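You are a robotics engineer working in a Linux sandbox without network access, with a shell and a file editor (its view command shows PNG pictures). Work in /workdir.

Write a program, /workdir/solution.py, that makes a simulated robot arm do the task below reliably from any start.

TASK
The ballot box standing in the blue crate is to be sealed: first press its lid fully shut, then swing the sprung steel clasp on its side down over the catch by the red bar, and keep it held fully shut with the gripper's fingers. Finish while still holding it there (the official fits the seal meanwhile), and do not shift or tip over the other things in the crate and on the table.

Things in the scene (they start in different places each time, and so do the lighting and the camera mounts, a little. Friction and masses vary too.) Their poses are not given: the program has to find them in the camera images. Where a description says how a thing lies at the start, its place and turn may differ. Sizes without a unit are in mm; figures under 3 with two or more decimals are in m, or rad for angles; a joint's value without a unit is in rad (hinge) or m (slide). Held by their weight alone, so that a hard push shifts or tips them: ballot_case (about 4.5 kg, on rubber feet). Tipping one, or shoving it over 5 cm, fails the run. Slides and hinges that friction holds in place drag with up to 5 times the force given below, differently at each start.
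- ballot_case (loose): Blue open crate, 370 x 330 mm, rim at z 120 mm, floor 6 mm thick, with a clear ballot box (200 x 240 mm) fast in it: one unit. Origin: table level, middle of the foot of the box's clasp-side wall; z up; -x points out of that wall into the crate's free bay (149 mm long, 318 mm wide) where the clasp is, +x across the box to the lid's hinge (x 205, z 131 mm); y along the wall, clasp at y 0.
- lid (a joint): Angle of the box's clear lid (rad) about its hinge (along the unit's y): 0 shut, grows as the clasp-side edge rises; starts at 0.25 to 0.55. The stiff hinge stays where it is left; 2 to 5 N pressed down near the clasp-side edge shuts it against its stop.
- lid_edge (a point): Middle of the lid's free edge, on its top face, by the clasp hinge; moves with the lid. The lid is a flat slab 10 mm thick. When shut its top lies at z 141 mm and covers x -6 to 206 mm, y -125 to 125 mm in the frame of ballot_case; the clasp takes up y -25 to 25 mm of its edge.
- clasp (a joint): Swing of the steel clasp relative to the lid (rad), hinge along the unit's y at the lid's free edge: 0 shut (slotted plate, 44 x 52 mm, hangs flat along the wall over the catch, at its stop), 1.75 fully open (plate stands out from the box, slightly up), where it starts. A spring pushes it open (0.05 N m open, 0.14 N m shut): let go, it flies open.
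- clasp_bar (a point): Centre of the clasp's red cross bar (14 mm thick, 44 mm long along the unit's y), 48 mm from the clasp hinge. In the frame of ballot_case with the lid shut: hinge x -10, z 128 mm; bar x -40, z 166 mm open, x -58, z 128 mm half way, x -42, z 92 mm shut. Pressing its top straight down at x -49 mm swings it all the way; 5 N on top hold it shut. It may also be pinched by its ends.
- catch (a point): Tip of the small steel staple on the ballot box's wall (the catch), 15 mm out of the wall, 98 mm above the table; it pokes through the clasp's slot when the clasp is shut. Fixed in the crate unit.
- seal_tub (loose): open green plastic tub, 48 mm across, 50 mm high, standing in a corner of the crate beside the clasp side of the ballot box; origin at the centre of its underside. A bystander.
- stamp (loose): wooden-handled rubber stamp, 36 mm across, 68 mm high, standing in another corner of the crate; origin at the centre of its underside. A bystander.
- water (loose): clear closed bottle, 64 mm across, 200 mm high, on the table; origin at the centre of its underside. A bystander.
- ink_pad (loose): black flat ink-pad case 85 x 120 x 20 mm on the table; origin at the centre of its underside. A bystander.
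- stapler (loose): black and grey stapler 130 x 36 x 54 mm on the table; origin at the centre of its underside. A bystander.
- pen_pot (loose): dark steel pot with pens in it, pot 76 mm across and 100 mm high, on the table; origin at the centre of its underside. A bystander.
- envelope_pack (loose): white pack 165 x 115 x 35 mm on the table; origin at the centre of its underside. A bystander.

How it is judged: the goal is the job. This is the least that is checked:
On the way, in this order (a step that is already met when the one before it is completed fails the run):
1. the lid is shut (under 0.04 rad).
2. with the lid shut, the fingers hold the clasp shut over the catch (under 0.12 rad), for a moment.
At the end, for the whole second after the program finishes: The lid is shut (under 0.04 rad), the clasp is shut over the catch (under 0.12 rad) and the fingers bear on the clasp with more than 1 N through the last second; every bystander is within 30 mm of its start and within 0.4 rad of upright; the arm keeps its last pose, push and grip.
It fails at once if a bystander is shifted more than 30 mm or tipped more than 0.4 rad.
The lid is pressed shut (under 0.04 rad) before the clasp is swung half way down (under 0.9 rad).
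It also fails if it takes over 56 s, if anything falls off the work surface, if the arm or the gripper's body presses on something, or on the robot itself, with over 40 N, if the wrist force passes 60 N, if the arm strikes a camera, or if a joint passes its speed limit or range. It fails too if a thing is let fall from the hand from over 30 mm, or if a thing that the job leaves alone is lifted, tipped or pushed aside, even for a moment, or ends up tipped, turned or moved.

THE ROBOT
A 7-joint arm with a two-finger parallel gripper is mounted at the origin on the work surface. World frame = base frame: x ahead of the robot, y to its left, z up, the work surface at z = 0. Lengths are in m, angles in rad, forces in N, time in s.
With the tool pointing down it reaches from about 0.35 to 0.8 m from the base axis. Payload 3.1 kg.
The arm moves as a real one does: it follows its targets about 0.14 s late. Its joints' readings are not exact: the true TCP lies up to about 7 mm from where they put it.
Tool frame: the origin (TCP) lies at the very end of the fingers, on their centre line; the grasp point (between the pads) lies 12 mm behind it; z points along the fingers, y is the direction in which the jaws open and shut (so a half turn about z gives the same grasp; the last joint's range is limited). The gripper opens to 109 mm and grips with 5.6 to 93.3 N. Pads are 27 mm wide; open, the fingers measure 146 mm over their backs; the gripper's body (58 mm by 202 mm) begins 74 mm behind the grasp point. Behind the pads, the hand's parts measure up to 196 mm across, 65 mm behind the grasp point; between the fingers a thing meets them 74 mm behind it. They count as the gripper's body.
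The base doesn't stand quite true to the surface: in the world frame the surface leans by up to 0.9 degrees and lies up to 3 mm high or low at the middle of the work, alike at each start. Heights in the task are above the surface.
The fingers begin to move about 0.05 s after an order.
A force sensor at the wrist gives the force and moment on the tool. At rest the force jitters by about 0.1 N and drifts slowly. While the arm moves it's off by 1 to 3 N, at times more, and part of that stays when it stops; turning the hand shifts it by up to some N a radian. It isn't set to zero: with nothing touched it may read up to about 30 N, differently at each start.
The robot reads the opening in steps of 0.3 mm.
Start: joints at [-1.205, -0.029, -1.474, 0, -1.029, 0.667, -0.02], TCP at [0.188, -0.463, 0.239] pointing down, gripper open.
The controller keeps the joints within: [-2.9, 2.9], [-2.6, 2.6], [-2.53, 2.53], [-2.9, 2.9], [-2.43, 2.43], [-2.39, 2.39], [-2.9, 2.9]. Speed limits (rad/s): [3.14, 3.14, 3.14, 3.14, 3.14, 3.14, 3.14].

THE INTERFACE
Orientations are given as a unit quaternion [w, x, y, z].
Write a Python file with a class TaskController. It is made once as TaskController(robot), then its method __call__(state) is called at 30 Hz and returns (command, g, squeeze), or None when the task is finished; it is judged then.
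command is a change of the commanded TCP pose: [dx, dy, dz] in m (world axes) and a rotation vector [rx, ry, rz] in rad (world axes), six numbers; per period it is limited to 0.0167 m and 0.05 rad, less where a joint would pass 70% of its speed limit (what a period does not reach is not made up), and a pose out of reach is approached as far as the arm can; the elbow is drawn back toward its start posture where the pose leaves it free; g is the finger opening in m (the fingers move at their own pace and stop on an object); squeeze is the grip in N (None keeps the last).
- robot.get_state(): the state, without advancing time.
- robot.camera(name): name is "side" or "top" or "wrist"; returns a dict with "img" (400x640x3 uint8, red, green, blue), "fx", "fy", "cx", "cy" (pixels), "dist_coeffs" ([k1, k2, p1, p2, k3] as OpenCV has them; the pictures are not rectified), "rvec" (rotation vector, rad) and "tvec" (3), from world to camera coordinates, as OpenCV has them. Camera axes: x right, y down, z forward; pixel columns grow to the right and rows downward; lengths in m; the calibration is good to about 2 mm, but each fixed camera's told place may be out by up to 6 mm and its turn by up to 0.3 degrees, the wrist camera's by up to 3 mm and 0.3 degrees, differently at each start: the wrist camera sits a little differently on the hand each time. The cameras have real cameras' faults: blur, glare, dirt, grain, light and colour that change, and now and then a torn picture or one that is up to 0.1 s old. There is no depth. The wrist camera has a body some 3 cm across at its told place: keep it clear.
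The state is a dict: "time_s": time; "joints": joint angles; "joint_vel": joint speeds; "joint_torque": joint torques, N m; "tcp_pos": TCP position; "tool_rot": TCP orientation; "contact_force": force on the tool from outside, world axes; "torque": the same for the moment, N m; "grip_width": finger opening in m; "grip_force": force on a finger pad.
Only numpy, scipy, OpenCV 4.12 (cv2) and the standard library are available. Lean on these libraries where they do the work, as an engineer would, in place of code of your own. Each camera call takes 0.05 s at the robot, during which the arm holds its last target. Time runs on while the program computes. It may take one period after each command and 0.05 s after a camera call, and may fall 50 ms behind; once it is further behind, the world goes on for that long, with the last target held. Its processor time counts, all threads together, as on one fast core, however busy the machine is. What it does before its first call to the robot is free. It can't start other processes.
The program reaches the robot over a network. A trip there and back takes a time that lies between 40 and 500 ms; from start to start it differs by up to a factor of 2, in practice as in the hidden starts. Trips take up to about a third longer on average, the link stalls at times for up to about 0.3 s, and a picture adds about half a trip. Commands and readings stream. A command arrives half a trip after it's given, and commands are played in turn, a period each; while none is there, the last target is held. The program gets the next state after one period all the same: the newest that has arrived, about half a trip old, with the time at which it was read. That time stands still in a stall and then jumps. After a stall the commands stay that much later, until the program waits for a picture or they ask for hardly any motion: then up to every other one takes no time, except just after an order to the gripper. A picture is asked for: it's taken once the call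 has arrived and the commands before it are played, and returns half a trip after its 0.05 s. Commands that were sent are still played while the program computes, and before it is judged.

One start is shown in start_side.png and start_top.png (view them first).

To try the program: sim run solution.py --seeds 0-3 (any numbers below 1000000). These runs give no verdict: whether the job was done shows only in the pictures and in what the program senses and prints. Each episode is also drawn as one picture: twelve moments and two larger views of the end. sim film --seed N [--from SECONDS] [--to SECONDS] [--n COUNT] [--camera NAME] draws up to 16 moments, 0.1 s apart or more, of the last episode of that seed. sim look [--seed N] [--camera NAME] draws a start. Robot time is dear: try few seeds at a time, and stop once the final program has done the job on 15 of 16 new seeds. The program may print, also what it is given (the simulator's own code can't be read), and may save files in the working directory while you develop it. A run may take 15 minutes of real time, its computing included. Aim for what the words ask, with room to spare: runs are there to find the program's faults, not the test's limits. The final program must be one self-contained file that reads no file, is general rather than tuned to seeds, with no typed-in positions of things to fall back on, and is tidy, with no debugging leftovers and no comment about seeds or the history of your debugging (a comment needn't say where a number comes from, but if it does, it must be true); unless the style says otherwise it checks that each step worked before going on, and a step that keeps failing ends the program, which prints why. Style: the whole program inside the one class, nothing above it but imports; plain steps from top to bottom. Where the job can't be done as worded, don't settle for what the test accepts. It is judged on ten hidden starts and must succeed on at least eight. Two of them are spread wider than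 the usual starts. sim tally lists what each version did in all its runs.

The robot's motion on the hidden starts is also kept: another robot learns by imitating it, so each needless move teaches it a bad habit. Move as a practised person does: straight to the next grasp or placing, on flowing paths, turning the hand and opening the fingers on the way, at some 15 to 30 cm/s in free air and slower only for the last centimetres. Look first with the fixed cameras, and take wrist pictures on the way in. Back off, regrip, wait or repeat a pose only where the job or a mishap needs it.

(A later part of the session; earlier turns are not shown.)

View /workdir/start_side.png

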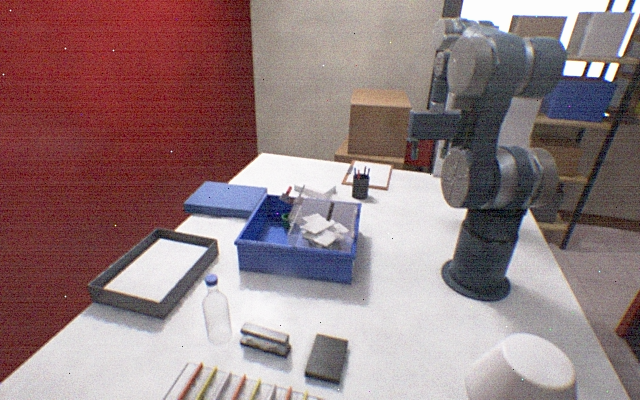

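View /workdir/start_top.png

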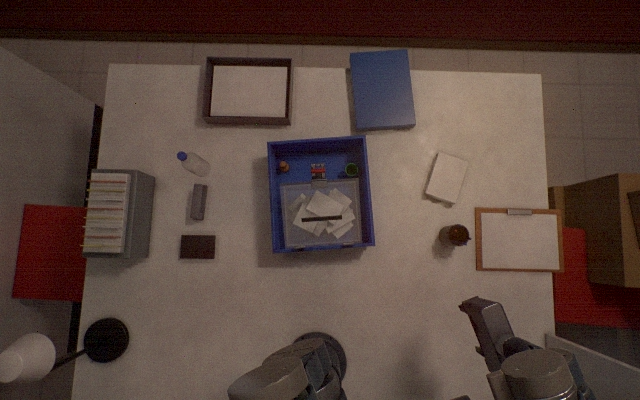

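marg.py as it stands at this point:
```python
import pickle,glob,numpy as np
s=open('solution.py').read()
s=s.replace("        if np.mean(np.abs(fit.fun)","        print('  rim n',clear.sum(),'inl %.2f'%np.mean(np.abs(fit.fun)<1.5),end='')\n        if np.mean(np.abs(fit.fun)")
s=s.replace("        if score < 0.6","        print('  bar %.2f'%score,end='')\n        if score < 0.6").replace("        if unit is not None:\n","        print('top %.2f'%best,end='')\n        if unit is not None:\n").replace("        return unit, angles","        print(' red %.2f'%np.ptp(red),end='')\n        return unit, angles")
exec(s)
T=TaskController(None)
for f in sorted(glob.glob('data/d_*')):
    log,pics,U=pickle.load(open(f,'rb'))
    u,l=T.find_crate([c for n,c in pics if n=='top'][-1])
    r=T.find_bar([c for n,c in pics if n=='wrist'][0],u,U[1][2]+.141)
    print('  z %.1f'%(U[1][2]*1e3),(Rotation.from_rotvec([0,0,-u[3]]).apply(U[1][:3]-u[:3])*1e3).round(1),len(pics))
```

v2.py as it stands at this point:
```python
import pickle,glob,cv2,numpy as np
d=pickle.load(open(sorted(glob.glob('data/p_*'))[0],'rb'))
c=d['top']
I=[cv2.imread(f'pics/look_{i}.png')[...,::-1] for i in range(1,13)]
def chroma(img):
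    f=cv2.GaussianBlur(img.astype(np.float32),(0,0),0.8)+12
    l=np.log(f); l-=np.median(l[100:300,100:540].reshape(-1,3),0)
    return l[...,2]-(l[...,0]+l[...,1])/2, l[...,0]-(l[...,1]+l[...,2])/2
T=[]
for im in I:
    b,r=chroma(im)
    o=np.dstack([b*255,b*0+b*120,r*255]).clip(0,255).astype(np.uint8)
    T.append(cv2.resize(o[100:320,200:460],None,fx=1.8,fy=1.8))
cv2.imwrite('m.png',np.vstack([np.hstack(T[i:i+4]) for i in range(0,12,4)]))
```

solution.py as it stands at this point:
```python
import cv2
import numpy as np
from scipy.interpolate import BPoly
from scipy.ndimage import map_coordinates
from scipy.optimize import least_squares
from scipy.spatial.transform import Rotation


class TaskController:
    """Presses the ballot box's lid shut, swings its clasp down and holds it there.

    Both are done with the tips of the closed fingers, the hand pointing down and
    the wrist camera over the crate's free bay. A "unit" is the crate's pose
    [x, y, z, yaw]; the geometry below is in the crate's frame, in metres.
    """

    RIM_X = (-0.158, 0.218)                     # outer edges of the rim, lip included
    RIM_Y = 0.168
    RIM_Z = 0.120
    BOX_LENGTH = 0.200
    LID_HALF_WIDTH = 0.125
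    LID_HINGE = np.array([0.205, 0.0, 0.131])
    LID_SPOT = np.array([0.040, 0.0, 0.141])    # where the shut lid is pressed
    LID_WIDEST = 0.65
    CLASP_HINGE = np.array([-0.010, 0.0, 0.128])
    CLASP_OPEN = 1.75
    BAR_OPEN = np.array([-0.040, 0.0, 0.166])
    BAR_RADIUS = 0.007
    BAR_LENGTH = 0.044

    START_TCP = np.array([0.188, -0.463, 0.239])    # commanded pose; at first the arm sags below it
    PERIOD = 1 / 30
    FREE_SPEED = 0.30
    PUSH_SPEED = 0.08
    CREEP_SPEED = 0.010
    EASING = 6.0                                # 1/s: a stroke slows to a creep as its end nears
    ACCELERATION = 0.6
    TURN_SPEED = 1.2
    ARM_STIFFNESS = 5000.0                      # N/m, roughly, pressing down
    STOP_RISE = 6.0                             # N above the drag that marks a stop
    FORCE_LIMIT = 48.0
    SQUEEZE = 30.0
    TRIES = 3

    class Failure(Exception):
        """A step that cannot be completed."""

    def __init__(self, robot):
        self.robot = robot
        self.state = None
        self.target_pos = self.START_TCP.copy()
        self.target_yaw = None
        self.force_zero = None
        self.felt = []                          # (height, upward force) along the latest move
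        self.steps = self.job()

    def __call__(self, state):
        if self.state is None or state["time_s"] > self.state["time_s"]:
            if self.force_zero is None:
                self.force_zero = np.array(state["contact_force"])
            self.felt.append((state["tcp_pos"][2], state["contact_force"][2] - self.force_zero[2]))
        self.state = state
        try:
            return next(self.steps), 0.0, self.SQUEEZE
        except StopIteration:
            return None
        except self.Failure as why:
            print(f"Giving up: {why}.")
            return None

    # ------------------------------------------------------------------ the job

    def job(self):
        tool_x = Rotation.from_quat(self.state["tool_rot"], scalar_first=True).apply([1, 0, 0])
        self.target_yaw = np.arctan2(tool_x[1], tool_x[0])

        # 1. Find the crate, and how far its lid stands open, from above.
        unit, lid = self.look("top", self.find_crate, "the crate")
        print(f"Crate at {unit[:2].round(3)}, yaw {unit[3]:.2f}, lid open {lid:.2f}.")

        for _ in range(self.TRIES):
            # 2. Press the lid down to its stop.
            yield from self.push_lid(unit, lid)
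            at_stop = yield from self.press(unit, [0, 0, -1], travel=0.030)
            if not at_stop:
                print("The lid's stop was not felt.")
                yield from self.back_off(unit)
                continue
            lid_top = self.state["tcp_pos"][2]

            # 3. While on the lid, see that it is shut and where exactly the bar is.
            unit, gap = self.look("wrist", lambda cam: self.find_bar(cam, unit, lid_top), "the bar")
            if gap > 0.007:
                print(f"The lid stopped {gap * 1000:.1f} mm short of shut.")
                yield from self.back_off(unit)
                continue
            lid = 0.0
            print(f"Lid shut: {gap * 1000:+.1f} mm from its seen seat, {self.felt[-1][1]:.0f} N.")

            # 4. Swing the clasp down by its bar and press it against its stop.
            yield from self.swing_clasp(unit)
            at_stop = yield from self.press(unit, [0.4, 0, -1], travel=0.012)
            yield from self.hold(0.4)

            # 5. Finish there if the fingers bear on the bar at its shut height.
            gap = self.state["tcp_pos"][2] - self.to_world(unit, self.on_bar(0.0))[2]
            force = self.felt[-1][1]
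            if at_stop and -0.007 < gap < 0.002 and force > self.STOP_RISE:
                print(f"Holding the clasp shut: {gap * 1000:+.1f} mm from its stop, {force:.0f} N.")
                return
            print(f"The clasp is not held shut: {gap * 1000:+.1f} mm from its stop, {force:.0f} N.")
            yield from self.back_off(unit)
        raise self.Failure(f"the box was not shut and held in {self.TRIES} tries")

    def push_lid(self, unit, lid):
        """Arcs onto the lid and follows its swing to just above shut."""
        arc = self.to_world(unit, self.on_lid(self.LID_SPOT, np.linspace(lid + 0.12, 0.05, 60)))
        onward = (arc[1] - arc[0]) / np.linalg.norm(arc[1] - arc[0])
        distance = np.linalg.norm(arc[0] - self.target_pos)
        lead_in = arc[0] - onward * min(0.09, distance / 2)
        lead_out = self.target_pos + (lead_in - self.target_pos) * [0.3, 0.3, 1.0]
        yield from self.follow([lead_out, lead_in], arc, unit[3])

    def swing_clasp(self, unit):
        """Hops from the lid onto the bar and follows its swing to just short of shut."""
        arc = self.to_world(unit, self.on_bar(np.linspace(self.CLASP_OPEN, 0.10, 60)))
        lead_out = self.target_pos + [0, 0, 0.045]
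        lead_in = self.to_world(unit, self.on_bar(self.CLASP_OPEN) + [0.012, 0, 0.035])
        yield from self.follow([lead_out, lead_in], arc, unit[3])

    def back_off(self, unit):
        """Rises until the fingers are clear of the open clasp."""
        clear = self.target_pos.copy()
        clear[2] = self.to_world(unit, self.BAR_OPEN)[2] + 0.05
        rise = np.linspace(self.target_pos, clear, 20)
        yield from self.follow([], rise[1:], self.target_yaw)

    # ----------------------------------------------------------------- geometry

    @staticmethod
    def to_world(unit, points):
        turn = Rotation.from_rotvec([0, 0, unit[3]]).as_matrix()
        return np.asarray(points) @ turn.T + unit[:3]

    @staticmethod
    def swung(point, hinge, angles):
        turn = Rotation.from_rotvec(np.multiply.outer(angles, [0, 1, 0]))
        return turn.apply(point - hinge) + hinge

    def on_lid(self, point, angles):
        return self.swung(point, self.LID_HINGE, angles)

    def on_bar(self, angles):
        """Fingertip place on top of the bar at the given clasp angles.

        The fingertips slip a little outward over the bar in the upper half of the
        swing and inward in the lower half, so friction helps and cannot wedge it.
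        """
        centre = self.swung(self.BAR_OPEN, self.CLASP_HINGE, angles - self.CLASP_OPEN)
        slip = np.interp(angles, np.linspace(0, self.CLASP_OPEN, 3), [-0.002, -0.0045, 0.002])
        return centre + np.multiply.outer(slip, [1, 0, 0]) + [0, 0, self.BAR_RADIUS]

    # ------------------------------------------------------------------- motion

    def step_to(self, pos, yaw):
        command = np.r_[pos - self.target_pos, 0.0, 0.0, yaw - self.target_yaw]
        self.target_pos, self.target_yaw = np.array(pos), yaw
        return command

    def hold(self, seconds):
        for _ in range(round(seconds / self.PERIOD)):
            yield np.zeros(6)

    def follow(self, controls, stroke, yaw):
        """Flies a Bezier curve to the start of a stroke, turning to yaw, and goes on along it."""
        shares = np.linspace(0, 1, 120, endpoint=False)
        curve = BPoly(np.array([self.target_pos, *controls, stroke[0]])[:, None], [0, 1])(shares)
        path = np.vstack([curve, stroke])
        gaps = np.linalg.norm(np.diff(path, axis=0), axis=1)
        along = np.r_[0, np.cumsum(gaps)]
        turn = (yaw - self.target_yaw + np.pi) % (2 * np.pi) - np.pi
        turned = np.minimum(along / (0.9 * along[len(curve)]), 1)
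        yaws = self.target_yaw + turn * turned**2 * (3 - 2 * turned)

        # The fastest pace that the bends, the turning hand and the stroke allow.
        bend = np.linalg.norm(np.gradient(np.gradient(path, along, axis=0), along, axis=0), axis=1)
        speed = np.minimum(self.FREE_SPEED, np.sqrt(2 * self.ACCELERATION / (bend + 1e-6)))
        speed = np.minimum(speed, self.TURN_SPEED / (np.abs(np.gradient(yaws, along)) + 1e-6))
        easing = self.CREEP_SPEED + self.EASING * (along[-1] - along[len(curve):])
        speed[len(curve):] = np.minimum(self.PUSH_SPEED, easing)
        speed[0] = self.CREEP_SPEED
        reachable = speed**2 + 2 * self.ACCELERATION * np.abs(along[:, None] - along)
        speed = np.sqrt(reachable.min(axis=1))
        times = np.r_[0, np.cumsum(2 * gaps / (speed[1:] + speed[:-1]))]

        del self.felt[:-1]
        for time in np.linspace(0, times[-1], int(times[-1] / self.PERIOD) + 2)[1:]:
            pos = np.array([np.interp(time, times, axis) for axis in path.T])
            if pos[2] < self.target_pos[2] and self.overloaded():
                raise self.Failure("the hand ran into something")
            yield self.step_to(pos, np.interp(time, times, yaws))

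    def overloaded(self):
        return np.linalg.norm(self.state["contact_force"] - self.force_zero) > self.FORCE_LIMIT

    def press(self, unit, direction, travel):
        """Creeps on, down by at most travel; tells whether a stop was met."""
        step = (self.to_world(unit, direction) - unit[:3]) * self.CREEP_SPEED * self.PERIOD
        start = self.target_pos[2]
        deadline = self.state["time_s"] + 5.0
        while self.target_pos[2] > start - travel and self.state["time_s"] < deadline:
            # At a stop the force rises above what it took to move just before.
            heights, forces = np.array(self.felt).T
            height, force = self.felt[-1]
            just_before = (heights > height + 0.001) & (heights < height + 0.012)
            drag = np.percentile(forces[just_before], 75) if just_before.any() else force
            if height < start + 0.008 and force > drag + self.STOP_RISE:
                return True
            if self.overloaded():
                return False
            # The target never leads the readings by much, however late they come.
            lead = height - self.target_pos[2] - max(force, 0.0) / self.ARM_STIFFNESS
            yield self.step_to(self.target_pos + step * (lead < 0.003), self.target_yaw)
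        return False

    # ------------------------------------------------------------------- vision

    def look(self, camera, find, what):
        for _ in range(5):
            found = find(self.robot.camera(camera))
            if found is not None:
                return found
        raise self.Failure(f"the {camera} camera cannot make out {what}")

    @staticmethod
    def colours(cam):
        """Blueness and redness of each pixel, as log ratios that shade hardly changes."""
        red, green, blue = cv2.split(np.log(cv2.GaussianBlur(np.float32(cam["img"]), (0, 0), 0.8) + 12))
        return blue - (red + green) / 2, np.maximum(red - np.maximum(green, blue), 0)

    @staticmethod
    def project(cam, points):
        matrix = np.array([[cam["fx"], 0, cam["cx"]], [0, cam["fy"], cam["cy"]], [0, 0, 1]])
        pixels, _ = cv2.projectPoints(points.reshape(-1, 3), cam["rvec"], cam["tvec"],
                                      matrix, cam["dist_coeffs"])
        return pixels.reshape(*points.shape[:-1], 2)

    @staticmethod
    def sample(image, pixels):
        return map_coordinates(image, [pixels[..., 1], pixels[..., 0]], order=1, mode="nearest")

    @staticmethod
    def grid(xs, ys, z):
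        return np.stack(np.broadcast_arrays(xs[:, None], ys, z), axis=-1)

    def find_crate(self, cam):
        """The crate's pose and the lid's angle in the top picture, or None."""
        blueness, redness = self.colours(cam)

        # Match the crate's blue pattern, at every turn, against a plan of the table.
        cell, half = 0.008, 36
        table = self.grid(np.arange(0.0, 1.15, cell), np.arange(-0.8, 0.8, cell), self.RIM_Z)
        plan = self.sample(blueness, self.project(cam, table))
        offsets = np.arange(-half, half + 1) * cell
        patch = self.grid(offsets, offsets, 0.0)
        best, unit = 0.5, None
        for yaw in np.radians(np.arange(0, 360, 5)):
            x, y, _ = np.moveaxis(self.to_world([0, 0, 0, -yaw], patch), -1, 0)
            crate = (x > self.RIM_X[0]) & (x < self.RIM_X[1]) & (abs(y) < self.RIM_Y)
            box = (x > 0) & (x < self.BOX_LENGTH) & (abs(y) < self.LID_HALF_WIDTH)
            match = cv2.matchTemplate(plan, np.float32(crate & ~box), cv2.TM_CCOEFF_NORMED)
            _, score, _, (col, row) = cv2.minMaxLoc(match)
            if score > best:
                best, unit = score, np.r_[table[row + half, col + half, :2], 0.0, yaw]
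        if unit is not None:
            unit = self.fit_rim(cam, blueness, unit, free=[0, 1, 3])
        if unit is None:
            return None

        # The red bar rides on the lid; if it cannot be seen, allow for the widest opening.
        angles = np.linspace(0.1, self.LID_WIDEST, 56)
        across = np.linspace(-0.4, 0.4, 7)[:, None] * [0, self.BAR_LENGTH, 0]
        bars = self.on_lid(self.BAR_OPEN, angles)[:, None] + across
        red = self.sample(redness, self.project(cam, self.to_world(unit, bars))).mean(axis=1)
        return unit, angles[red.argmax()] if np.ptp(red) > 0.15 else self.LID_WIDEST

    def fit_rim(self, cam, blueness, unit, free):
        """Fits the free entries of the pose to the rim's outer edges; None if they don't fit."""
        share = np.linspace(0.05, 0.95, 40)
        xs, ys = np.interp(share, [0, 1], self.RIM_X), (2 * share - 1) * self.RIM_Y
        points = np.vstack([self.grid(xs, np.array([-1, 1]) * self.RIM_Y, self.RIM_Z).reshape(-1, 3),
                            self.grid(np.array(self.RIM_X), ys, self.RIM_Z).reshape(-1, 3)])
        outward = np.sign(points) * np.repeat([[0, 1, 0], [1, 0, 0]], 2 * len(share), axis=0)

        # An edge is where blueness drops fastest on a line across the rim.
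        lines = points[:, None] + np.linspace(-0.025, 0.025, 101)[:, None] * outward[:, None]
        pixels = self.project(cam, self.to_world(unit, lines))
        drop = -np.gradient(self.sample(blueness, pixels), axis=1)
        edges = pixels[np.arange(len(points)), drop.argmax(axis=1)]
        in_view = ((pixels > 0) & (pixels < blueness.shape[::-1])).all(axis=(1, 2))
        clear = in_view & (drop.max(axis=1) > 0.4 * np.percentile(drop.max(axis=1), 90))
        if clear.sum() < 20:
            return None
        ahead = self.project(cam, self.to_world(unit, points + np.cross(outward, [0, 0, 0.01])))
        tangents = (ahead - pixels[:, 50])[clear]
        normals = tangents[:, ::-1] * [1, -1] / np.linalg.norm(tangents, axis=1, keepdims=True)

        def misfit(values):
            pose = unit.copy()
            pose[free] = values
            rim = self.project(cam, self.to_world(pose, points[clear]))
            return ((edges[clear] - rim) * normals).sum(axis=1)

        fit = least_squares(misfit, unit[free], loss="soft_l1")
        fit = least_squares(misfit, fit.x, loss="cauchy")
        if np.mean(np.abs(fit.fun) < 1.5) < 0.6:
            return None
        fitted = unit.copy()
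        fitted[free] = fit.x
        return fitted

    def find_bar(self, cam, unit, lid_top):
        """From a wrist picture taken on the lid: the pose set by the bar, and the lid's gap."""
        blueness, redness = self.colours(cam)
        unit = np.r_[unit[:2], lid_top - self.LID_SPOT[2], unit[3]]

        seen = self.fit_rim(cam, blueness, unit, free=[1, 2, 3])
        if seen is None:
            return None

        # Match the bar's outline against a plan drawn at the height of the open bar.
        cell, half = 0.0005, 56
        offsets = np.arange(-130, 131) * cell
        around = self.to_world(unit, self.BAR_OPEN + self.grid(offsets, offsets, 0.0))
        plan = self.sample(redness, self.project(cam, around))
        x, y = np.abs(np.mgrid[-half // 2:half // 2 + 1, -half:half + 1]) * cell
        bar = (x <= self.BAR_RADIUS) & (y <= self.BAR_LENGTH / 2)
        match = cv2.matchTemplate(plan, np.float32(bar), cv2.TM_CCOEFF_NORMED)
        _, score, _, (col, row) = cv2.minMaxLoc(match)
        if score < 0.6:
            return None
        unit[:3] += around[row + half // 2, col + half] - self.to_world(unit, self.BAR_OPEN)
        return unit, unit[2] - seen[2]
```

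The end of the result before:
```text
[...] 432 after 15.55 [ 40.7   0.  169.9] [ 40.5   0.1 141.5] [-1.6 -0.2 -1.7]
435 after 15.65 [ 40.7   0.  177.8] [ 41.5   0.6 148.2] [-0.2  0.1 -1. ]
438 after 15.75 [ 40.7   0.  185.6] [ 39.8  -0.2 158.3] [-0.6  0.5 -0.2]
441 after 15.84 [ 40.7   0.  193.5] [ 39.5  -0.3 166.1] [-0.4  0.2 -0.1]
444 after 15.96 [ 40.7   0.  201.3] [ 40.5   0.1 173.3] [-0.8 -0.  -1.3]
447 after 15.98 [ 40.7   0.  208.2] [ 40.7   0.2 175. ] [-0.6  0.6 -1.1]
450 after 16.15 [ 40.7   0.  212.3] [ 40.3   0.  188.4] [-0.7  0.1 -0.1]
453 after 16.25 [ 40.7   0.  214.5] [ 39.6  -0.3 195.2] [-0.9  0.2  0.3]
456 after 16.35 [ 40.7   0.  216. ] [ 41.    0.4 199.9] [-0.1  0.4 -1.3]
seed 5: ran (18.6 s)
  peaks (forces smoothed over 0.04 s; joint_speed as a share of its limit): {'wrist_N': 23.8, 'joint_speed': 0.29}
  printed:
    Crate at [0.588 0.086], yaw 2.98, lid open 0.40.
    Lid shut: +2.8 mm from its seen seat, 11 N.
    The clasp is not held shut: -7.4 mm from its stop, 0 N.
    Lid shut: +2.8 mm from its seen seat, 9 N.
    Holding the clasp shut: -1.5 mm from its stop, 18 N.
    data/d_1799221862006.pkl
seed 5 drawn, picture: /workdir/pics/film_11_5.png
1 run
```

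```bash
cd /workdir; cat > a5.py <<'E'
import pickle,glob,numpy as np
s=open('solution.py').read()
s=s.replace("        if np.mean(np.abs(fit.fun)","        self.dbg=edges[clear],fit.fun\n        if np.mean(np.abs(fit.fun)")
exec(s)
T=TaskController(None);I=[]
for f in sorted(glob.glob('data/d_*'))[:6]:
    log,pics,U=pickle.load(open(f,'rb'))
    u,l=T.find_crate([c for n,c in pics if n=='top'][-1]);c=[c for n,c in pics if n=='wrist'][0]
    r=T.find_bar(c,u,U[1][2]+.141);print(r[1])
    im=(255*(c['img']/255.)**.7).astype(np.uint8)
    for p,e in zip(*T.dbg): cv2.circle(im,tuple(p.round().astype(int)),2,(0,255,0) if abs(e)<1.5 else (255,0,0),-1)
    I.append(im)
cv2.imwrite('m.png',np.vstack([np.hstack(I[i:i+2]) for i in range(0,6,2)])[...,::-1])
E
python3 a5.py
```

View /workdir/m.png

```text
0.0006128409346810703
0.002452872803622424
0.0014925681686185428
0.0006444403076500778
0.008462421546022643
0.009609286849145207
```

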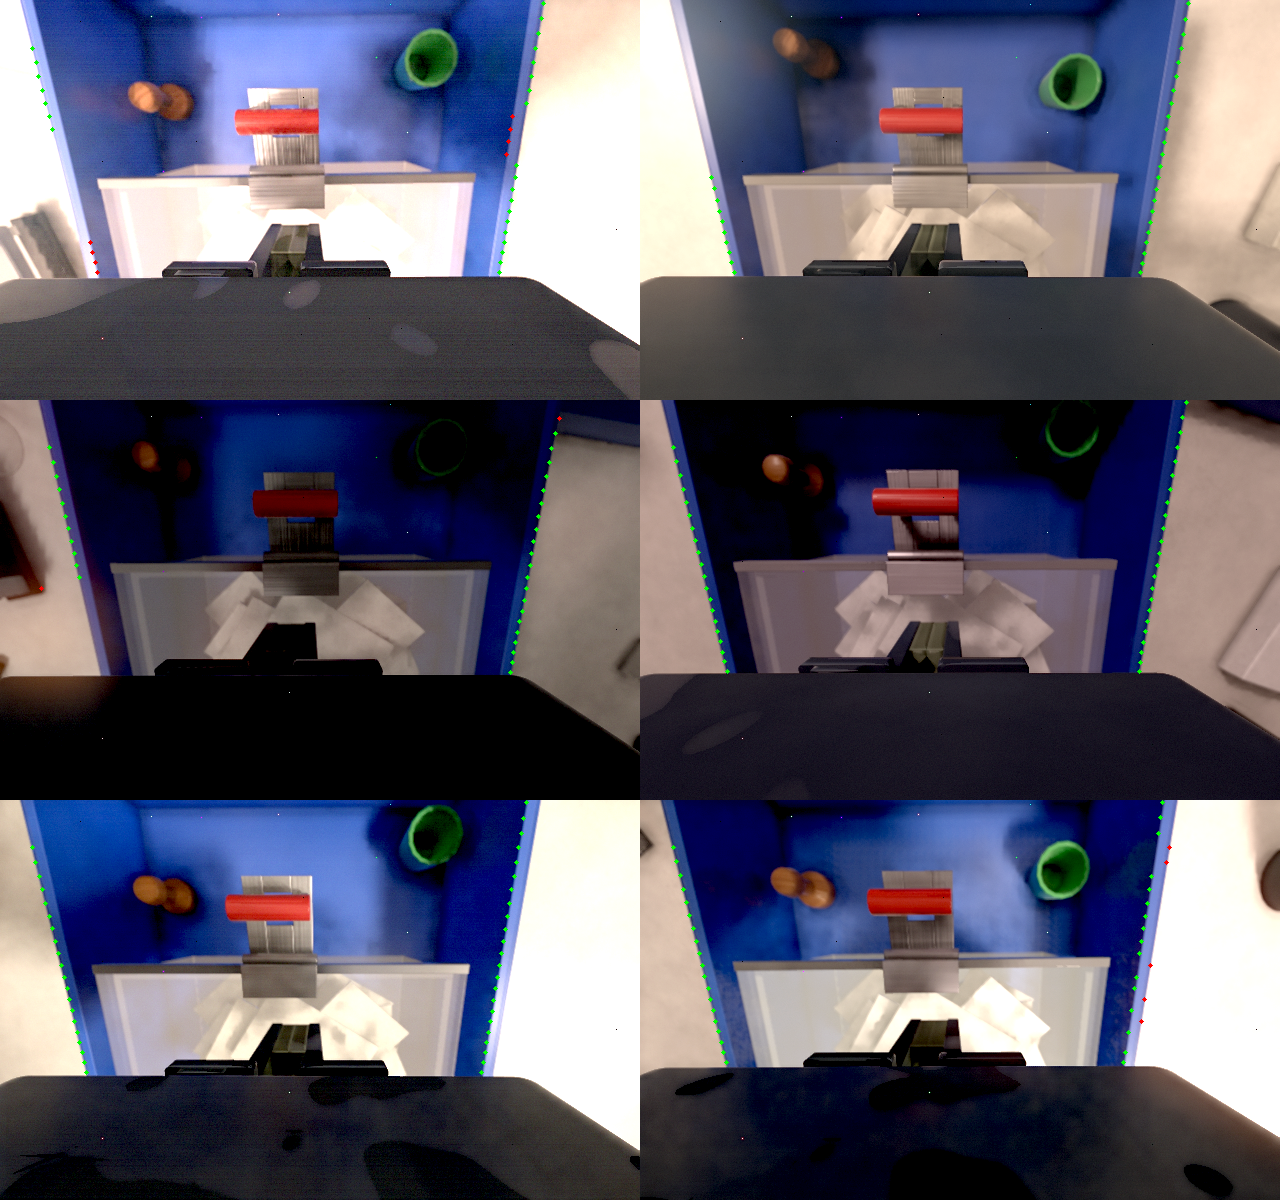

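```bash
cd /workdir; cp solution.py old_v2.py; python3 - <<'E'
s=open('solution.py').read()
def rep(a,b):
    global s
    assert s.count(a)==1,a
    s=s.replace(a,b)
def between(a,b,new):
    global s
    i=s.index(a);j=s.index(b,i);s=s[:i]+new+s[j:]
between("            # 2. Press the lid","            # 4. Swing",'''            # 2. Press the lid down until it meets its stop at the height of a shut lid.
            yield from self.push_lid(unit, lid)
            at_stop = yield from self.press(unit, [0, 0, -1], travel=0.030)
            height, force = self.felt[-1]
            if not at_stop or abs(height - self.LID_SPOT[2]) > self.HEIGHT_DOUBT:
                print(f"The lid is not shut: top at {height * 1000:.1f} mm, {force:.0f} N.")
                yield from self.back_off(unit)
                continue
            print(f"Lid shut: top at {height * 1000:.1f} mm, {force:.0f} N.")
            unit[2], lid = height - self.LID_SPOT[2], 0.0

            # 3. While still on the lid, see exactly where the bar is.
            unit = self.look("wrist", lambda cam: self.find_bar(cam, unit), "the red bar")

''')
rep("""            gap = self.state["tcp_pos"][2] - self.to_world(unit, self.on_bar(0.0))[2]
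            force = self.felt[-1][1]
""","""            height, force = self.felt[-1]
            gap = height - self.to_world(unit, self.on_bar(0.0))[2]
""")
rep("    FORCE_LIMIT","    HEIGHT_DOUBT = 0.014                        # arm's and table's errors together\n    FORCE_LIMIT")
rep("and force > drag + self.STOP_RISE","and forces[-2:].min() > drag + self.STOP_RISE")
rep("STOP_RISE = 6.0 ","STOP_RISE = 5.0 ")
rep("lead < 0.003","lead < 0.0035")
rep("unit, free=[0, 1, 3])","unit)")
i=s.index("    def fit_rim");s=s[:i]+'''    def fit_rim(self, cam, blueness, unit):
        """Refines the pose on the rim's outer edges; None if they do not fit."""
        share = np.linspace(0.05, 0.95, 30)
        xs, ys = np.interp(share, [0, 1], self.RIM_X), (2 * share - 1) * self.RIM_Y
        sides = self.grid(xs, np.array([-self.RIM_Y, self.RIM_Y]), self.RIM_Z)
        ends = self.grid(np.array(self.RIM_X), ys, self.RIM_Z)
        rim = np.vstack([sides.reshape(-1, 3), ends.reshape(-1, 3)])
        outward = np.sign(rim) * np.repeat([[0, 1, 0], [1, 0, 0]], 2 * len(share), axis=0)

        # The edge is where blueness drops fastest on a line across the rim.
        offsets = np.linspace(-0.025, 0.025, 101)
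        lines = self.to_world(unit, rim[:, None] + offsets[:, None] * outward[:, None])
        slope = np.gradient(self.sample(blueness, self.project(cam, lines)), axis=1)
        edge = offsets[slope.argmin(axis=1)]

        # How far a small shift in x and y and a small turn move each edge point outward.
        effect = np.c_[outward[:, :2], np.cross(rim, outward)[:, 2]]
        fit = least_squares(lambda move: effect @ move - edge, np.zeros(3), loss="soft_l1", f_scale=0.002)
        if np.mean(np.abs(fit.fun) < 0.008) < 0.6:
            return None
        return np.r_[self.to_world(unit, [*fit.x[:2], 0.0]), unit[3] + fit.x[2]]

    def find_bar(self, cam, unit):
        """The crate's pose corrected by the open bar in a wrist picture, or None."""
        _, redness = self.colours(cam)

        # Match the bar's outline against a plan drawn at the bar's height.
        cell, half_x, half_y = 0.0005, 28, 56
        offsets = np.arange(-130, 131) * cell
        around = self.to_world(unit, self.BAR_OPEN + self.grid(offsets, offsets, 0.0))
        plan = self.sample(redness, self.project(cam, around))
        x, y = np.abs(np.mgrid[-half_x:half_x + 1, -half_y:half_y + 1]) * cell
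        bar = (x <= self.BAR_RADIUS) & (y <= self.BAR_LENGTH / 2)
        match = cv2.matchTemplate(plan, np.float32(bar), cv2.TM_CCOEFF_NORMED)
        _, score, _, (col, row) = cv2.minMaxLoc(match)
        if score < 0.55:
            return None
        shift = around[row + half_x, col + half_y] - self.to_world(unit, self.BAR_OPEN)
        return unit + np.r_[shift, 0.0]
'''
open('solution.py','w').write(s)
E
cat > marg.py <<'E'
import pickle,glob,sys,numpy as np
s=open('solution.py').read()
s=s.replace("        if np.mean(np.abs(fit.fun)","        print('  inl %.2f'%np.mean(np.abs(fit.fun)<.008),end='')\n        if np.mean(np.abs(fit.fun)")
s=s.replace("        if score < 0.55","        print('  bar %.2f'%score,end='')\n        if score < 0.55").replace("        if unit is not None:\n","        print('top %.2f'%best,end='')\n        if unit is not None:\n").replace("        return unit, angles","        print(' red %.2f'%np.ptp(red),end='')\n        return unit, angles")
exec(s);T=TaskController(None)
o=open('old_v2.py').read().replace("edges = pixels[np.arange(len(points)), drop.argmax(axis=1)]","pk=(drop>=np.roll(drop,1,1))&(drop>=np.roll(drop,-1,1))&(drop>=.3*drop.max(1,keepdims=True));edges = pixels[np.arange(len(points)), 100-pk[:,::-1].argmax(axis=1)]")
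ns={};exec(o,ns);O=ns['TaskController'](None)
for f in sorted(glob.glob('data/d_*')):
    log,pics,U=pickle.load(open(f,'rb'))
    u,l=T.find_crate([c for n,c in pics if n=='top'][-1]);w=[c for n,c in pics if n=='wrist'][0]
    print(' du',((u-U[0])*1e3).round(1),end='')
    u[2]=U[1][2];r=T.find_bar(w,u);g=O.find_bar(w,u,u[2]+.141)
    print('  z %.1f'%(U[1][2]*1e3),(Rotation.from_rotvec([0,0,-u[3]]).apply(r[:3]-u[:3])*1e3).round(1),'rimgap',g and round(g[1]*1e3,1))
if len(sys.argv)>1:
  c=dict(pickle.load(open(sorted(glob.glob('data/p_*'))[0],'rb'))['top'])
  for p in [f'pics/look_{i}.png' for i in range(1,13)]+['start_top.png']:
    c['img']=cv2.imread(p)[...,::-1];print('',T.find_crate(c))
E
python3 marg.py 1; cat solution.py devtail.py > dev.py; sim run dev.py --seeds 4,11,9,6
```

```text
top 0.75  inl 1.00 red 0.30 du [ 0.   0.3  0.  -0.8]  bar 0.89  z 2.6 [ 1.5 -4.   0. ] rimgap 0.5
top 0.77  inl 0.97 red 0.83 du [-0.   0.   0.  -0.6]  bar 0.92  z 3.3 [ 1.  -2.5  0. ] rimgap 2.4
top 0.77  inl 1.00 red 0.73 du [ 0.  -0.1  0.  -0.6]  bar 0.92  z 3.0 [-8.   5.5  0. ] rimgap 1.5
top 0.70  inl 1.00 red 0.81 du [-0.   0.1  0.   2.8]  bar 0.89  z 3.7 [-40.  -24.5   0. ] rimgap 0.6
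top 0.86  inl 1.00 red 0.35 du [-0.  -0.   0.   0.4]  bar 0.90  z 5.0 [-5.5 -9.5  0. ] rimgap 2.8
top 0.74  inl 1.00 red 0.85 du [-0.  -0.1  0.  -0.6]  bar 0.89  z 3.8 [-8.5 -8.5  0. ] rimgap 4.0
top 0.84  inl 1.00 red 0.62 du [ 0.  -0.1  0.  -0.6]  bar 0.89  z 3.4 [-7.5 -5.   0. ] rimgap 2.9
top 0.74  inl 1.00 red 0.26 (array([0.65584246, 0.13519494, 0.        , 3.15033505]), np.float64(0.18))
top 0.77  inl 1.00 red 0.70 (array([0.64719846, 0.04719781, 0.        , 3.44136334]), np.float64(0.35))
top 0.77  inl 0.86 red 0.80 (array([ 0.63864182, -0.03947974,  0.        ,  3.25380854]), np.float64(0.38))
top 0.69  inl 1.00 red 0.71 (array([ 0.62533195, -0.07408061,  0.        ,  3.52287994]), np.float64(0.43000000000000005))
top 0.74  inl 1.00 red 0.66 (array([ 0.5930332 , -0.10275905,  0.        ,  2.60067253]), np.float64(0.52))
top 0.83  inl 1.00 red 0.60 (array([0.59035345, 0.07596598, 0.        , 3.01685775]), np.float64(0.38))
top 0.79  inl 0.98 red 0.61 (array([ 0.60288761, -0.05677116,  0.        ,  3.08686028]), np.float64(0.28))
top 0.80  inl 0.96 red 0.61 (array([ 0.61367361, -0.00549181,  0.        ,  2.7866541 ]), np.float64(0.27))
top 0.84  inl 1.00 red 0.72 (array([0.57169946, 0.06662833, 0.        , 3.98003698]), np.float64(0.48))
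top 0.77  inl 0.98 red 0.65 (array([ 0.62673116, -0.06367202,  0.        ,  3.33965429]), np.float64(0.32))
top 0.79  inl 1.00 red 0.81 (array([ 0.62610721, -0.13768696,  0.        ,  3.15266915]), np.float64(0.52))
top 0.86  inl 1.00 red 0.29 (array([ 0.4889414 , -0.19772023,  0.        ,  2.38866331]), np.float64(0.31))
top 0.75  inl 0.98 red 0.68 (array([ 0.63399119, -0.02229259,  0.        ,  3.2379268 ]), np.float64(0.17))
seed 4: ran (10.33 s)
  peaks (forces smoothed over 0.04 s; joint_speed as a share of its limit): {'wrist_N': 27.31, 'joint_speed': 0.26}
  printed:
    Crate at [ 0.597 -0.075], yaw 2.59, lid open 0.51.
    Lid shut: top at 144.8 mm, 10 N.
    Holding the clasp shut: -1.3 mm from its stop, 17 N.
    data/d_1799221929060.pkl
seed 11: ran (9.08 s)
  peaks (forces smoothed over 0.04 s; joint_speed as a share of its limit): {'wrist_N': 27.15, 'joint_speed': 0.23}
  printed:
    Crate at [ 0.481 -0.164], yaw 2.36, lid open 0.26.
    Lid shut: top at 146.1 mm, 9 N.
    Holding the clasp shut: -1.4 mm from its stop, 20 N.
    data/d_1799221927878.pkl
seed 9: ran (9.47 s)
  peaks (forces smoothed over 0.04 s; joint_speed as a share of its limit): {'wrist_N': 22.48, 'joint_speed': 0.27}
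  printed:
    Crate at [ 0.638 -0.051], yaw 3.29, lid open 0.37.
    Lid shut: top at 144.4 mm, 10 N.
    Holding the clasp shut: -1.4 mm from its stop, 15 N.
    data/d_1799221928459.pkl
seed 6: ran (9.7 s)
  peaks (forces smoothed over 0.04 s; joint_speed as a share of its limit): {'wrist_N': 25.09, 'joint_speed': 0.27}
  printed:
    Crate at [ 0.608 -0.051], yaw 3.08, lid open 0.28.
    Lid shut: top at 144.7 mm, 11 N.
    Holding the clasp shut: -1.5 mm from its stop, 17 N.
    data/d_1799221928365.pkl
seed 4 drawn, picture: /workdir/pics/film_15_4.png
seed 6 drawn, picture: /workdir/pics/film_15_6.png
seed 9 drawn, picture: /workdir/pics/film_15_9.png
seed 11 drawn, picture: /workdir/pics/film_15_11.png
4 run
```

```bash
cd /workdir; cat > a6.py <<'E'
import pickle,glob,sys,numpy as np
s=open('solution.py').read().replace("        if score < 0.55","        self.d=plan,match,score,col,row\n        if score < 0.55")
exec(s);T=TaskController(None)
log,pics,U=pickle.load(open(sorted(glob.glob('data/d_*'))[3],'rb'))
u,l=T.find_crate([c for n,c in pics if n=='top'][-1]);w=[c for n,c in pics if n=='wrist'][0];u[2]=U[1][2]
T.find_bar(w,u);plan,match,sc,col,row=T.d;print(sc,col,row,plan.dtype,plan[row:row+57,col:col+113].max(),match[85,64])
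cv2.imwrite('m.png',cv2.resize(np.hstack([plan/plan.max()*255,cv2.resize(match,(261,261))*255]).clip(0,255).astype(np.uint8),None,fx=2,fy=2))
E
python3 a6.py
```

View /workdir/m.png

```text
0.8936206102371216 25 22 float32 1.5081919e-06 0.8829564
```

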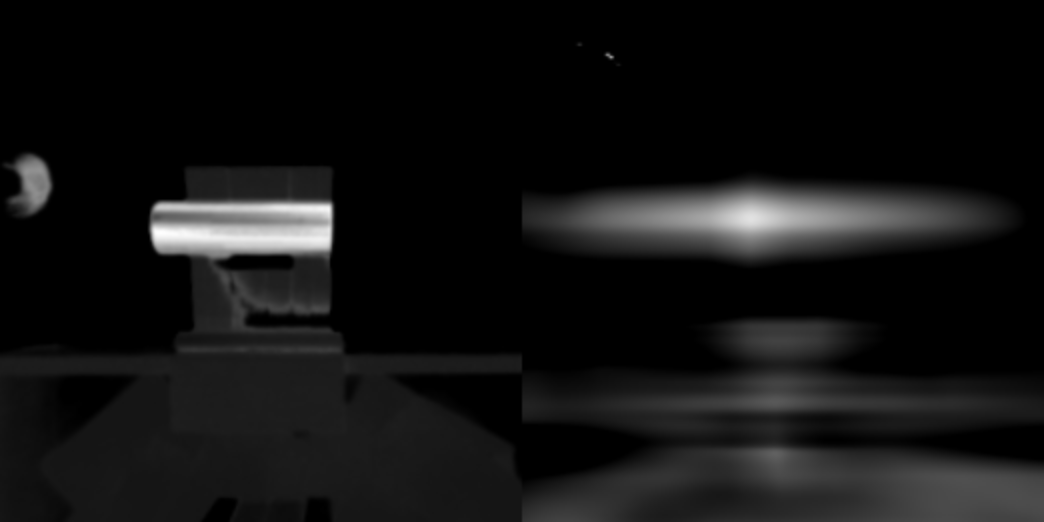

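```bash
cd /workdir; python3 - <<'E'
s=open('solution.py').read()
def rep(a,b):
    global s
    assert s.count(a)==1,a
    s=s.replace(a,b)
rep("""            match = cv2.matchTemplate(plan, np.float32(crate & ~box), cv2.TM_CCOEFF_NORMED)
            _, score, _, (col, row) = cv2.minMaxLoc(match)
""","""            score, centre = self.match(plan, crate & ~box)
""")
rep("table[row + half, col + half, :2]","table[centre][:2]")
rep("""        match = cv2.matchTemplate(plan, np.float32(bar), cv2.TM_CCOEFF_NORMED)
        _, score, _, (col, row) = cv2.minMaxLoc(match)
""","""        score, centre = self.match(plan, bar)
""")
rep("around[row + half_x, col + half_y]","around[centre]")
rep("""    def find_crate(self""",'''    @staticmethod
    def match(plan, pattern):
        """Likeness (up to 1) and centre cell of the place where the pattern stands out most."""
        pattern = np.float32(pattern)
        rows, cols = pattern.shape
        _, _, _, (col, row) = cv2.minMaxLoc(cv2.matchTemplate(plan, pattern, cv2.TM_CCOEFF))
        likeness = cv2.matchTemplate(plan[row:row + rows, col:col + cols], pattern, cv2.TM_CCOEFF_NORMED)
        return likeness.item(), (row + rows // 2, col + cols // 2)

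    def find_crate(self''')
rep("np.linspace(0.1, self.LID_WIDEST, 56)","np.linspace(0.2, self.LID_WIDEST, 46)")
open('solution.py','w').write(s)
E
for s in $(seq 100 123); do sim look --seed $s --camera top >/dev/null; done; ls pics | grep look | wc -l
python3 marg.py; cat > a7.py <<'E'
import pickle,glob,numpy as np,re
s=open('solution.py').read().replace("        if unit is not None:\n","        self.b=best\n        if unit is not None:\n");exec(s);T=TaskController(None)
c=dict(pickle.load(open(sorted(glob.glob('data/p_*'))[0],'rb'))['top']);I=[]
for p in sorted(glob.glob('pics/look_*'),key=lambda p:int(re.findall(r'\d+',p)[0])):
    im=cv2.imread(p);c['img']=im[...,::-1].copy();u,l=T.find_crate(c);print('%.2f'%T.b,u.round(2),round(l,2))
    P=np.array([[x,y,.12] for x,y in[(-.158,-.168),(.218,-.168),(.218,.168),(-.158,.168)]])
    cv2.polylines(im,[T.project(c,T.to_world(u,P)).round().astype(np.int32)],True,(0,255,255))
    cv2.circle(im,tuple(T.project(c,T.to_world(u,T.on_lid(T.BAR_OPEN,l))).round().astype(int)),2,(0,255,0),-1)
    I.append(im[100:320,190:470])
cv2.imwrite('m.png',np.vstack([np.hstack(I[i:i+6]) for i in range(0,36,6)]))
E
python3 a7.py
```

View /workdir/m.png

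```text
36
top 0.75  inl 1.00 red 0.30 du [ 0.   0.3  0.  -0.8]  bar 0.89  z 2.6 [ 1.5 -4.   0. ] rimgap 0.5
top 0.77  inl 0.97 red 0.83 du [-0.   0.   0.  -0.6]  bar 0.92  z 3.3 [ 1.  -2.5  0. ] rimgap 2.4
top 0.77  inl 1.00 red 0.73 du [ 0.  -0.1  0.  -0.6]  bar 0.92  z 3.0 [-8.   5.5  0. ] rimgap 1.5
top 0.70  inl 1.00 red 0.80 du [-0.   0.1  0.   2.8]  bar 0.89  z 3.7 [-8.5 -4.5  0. ] rimgap 0.6
top 0.86  inl 1.00 red 0.35 du [-0.  -0.   0.   0.4]  bar 0.90  z 5.0 [-5.5 -9.5  0. ] rimgap 2.8
top 0.74  inl 1.00 red 0.85 du [-0.  -0.1  0.  -0.6]  bar 0.89  z 3.8 [-8.5 -8.5  0. ] rimgap 4.0
top 0.84  inl 1.00 red 0.62 du [ 0.   0.1  0.  -1.2]  bar 0.89  z 3.4 [-7.5 -5.   0. ] rimgap 2.9
top 0.86  inl 1.00 red 0.35 du [0. 0. 0. 0.]  bar 0.91  z 5.1 [-5.5 -9.5  0. ] rimgap 2.9
top 0.79  inl 0.93 red 0.63 du [0. 0. 0. 0.]  bar 0.91  z 3.7 [-8. -5.  0.] rimgap -0.1
top 0.77  inl 0.98 red 0.70 du [0. 0. 0. 0.]  bar 0.92  z 3.4 [ 0.5 -0.5  0. ] rimgap 0.7
top 0.74  inl 1.00 red 0.85 du [0. 0. 0. 0.]  bar 0.89  z 3.8 [-9.  -8.5  0. ] rimgap 4.0
0.74 [0.66 0.14 0.   3.15] 0.2
0.77 [0.65 0.05 0.   3.44] 0.35
0.77 [ 0.64 -0.04  0.    3.25] 0.38
0.69 [ 0.63 -0.07  0.    3.52] 0.43
0.74 [ 0.59 -0.1   0.    2.6 ] 0.52
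0.83 [0.59 0.08 0.   3.02] 0.38
0.79 [ 0.6  -0.06  0.    3.09] 0.28
0.80 [ 0.61 -0.01  0.    2.79] 0.27
0.84 [0.57 0.07 0.   3.98] 0.48
0.76 [ 0.63 -0.06  0.    3.34] 0.32
0.79 [ 0.63 -0.14  0.    3.15] 0.52
0.86 [ 0.49 -0.2   0.    2.39] 0.31
0.81 [ 0.62 -0.    0.    2.69] 0.33
0.77 [ 0.63 -0.2   0.    3.13] 0.5
0.84 [ 0.58 -0.11  0.    2.63] 0.53
0.73 [ 0.62 -0.07  0.    3.46] 0.3
0.78 [ 0.64 -0.02  0.    2.65] 0.37
0.74 [ 0.6  -0.06  0.    3.18] 0.34
0.76 [ 0.68 -0.01  0.    3.87] 0.44
0.78 [ 0.64 -0.12  0.    3.14] 0.21
0.75 [ 0.6  -0.05  0.    3.17] 0.25
0.84 [0.57 0.11 0.   3.12] 0.37
0.72 [ 0.64 -0.15  0.    3.13] 0.2
0.84 [ 0.58 -0.01  0.    3.22] 0.39
0.79 [0.6  0.02 0.   3.05] 0.34
0.78 [ 0.62 -0.23  0.    3.38] 0.42
0.73 [ 0.68 -0.21  0.    3.25] 0.4
0.77 [0.69 0.04 0.   3.74] 0.2
0.81 [0.59 0.01 0.   3.38] 0.48
0.80 [ 0.6  -0.15  0.    3.12] 0.41
0.79 [ 0.64 -0.04  0.    2.62] 0.4
0.75 [ 0.67 -0.08  0.    2.88] 0.44
0.82 [ 0.62 -0.04  0.    3.82] 0.39
0.82 [0.55 0.01 0.   3.86] 0.32
0.74 [ 0.63 -0.04  0.    3.12] 0.33
0.77 [ 0.61 -0.12  0.    3.12] 0.34
```

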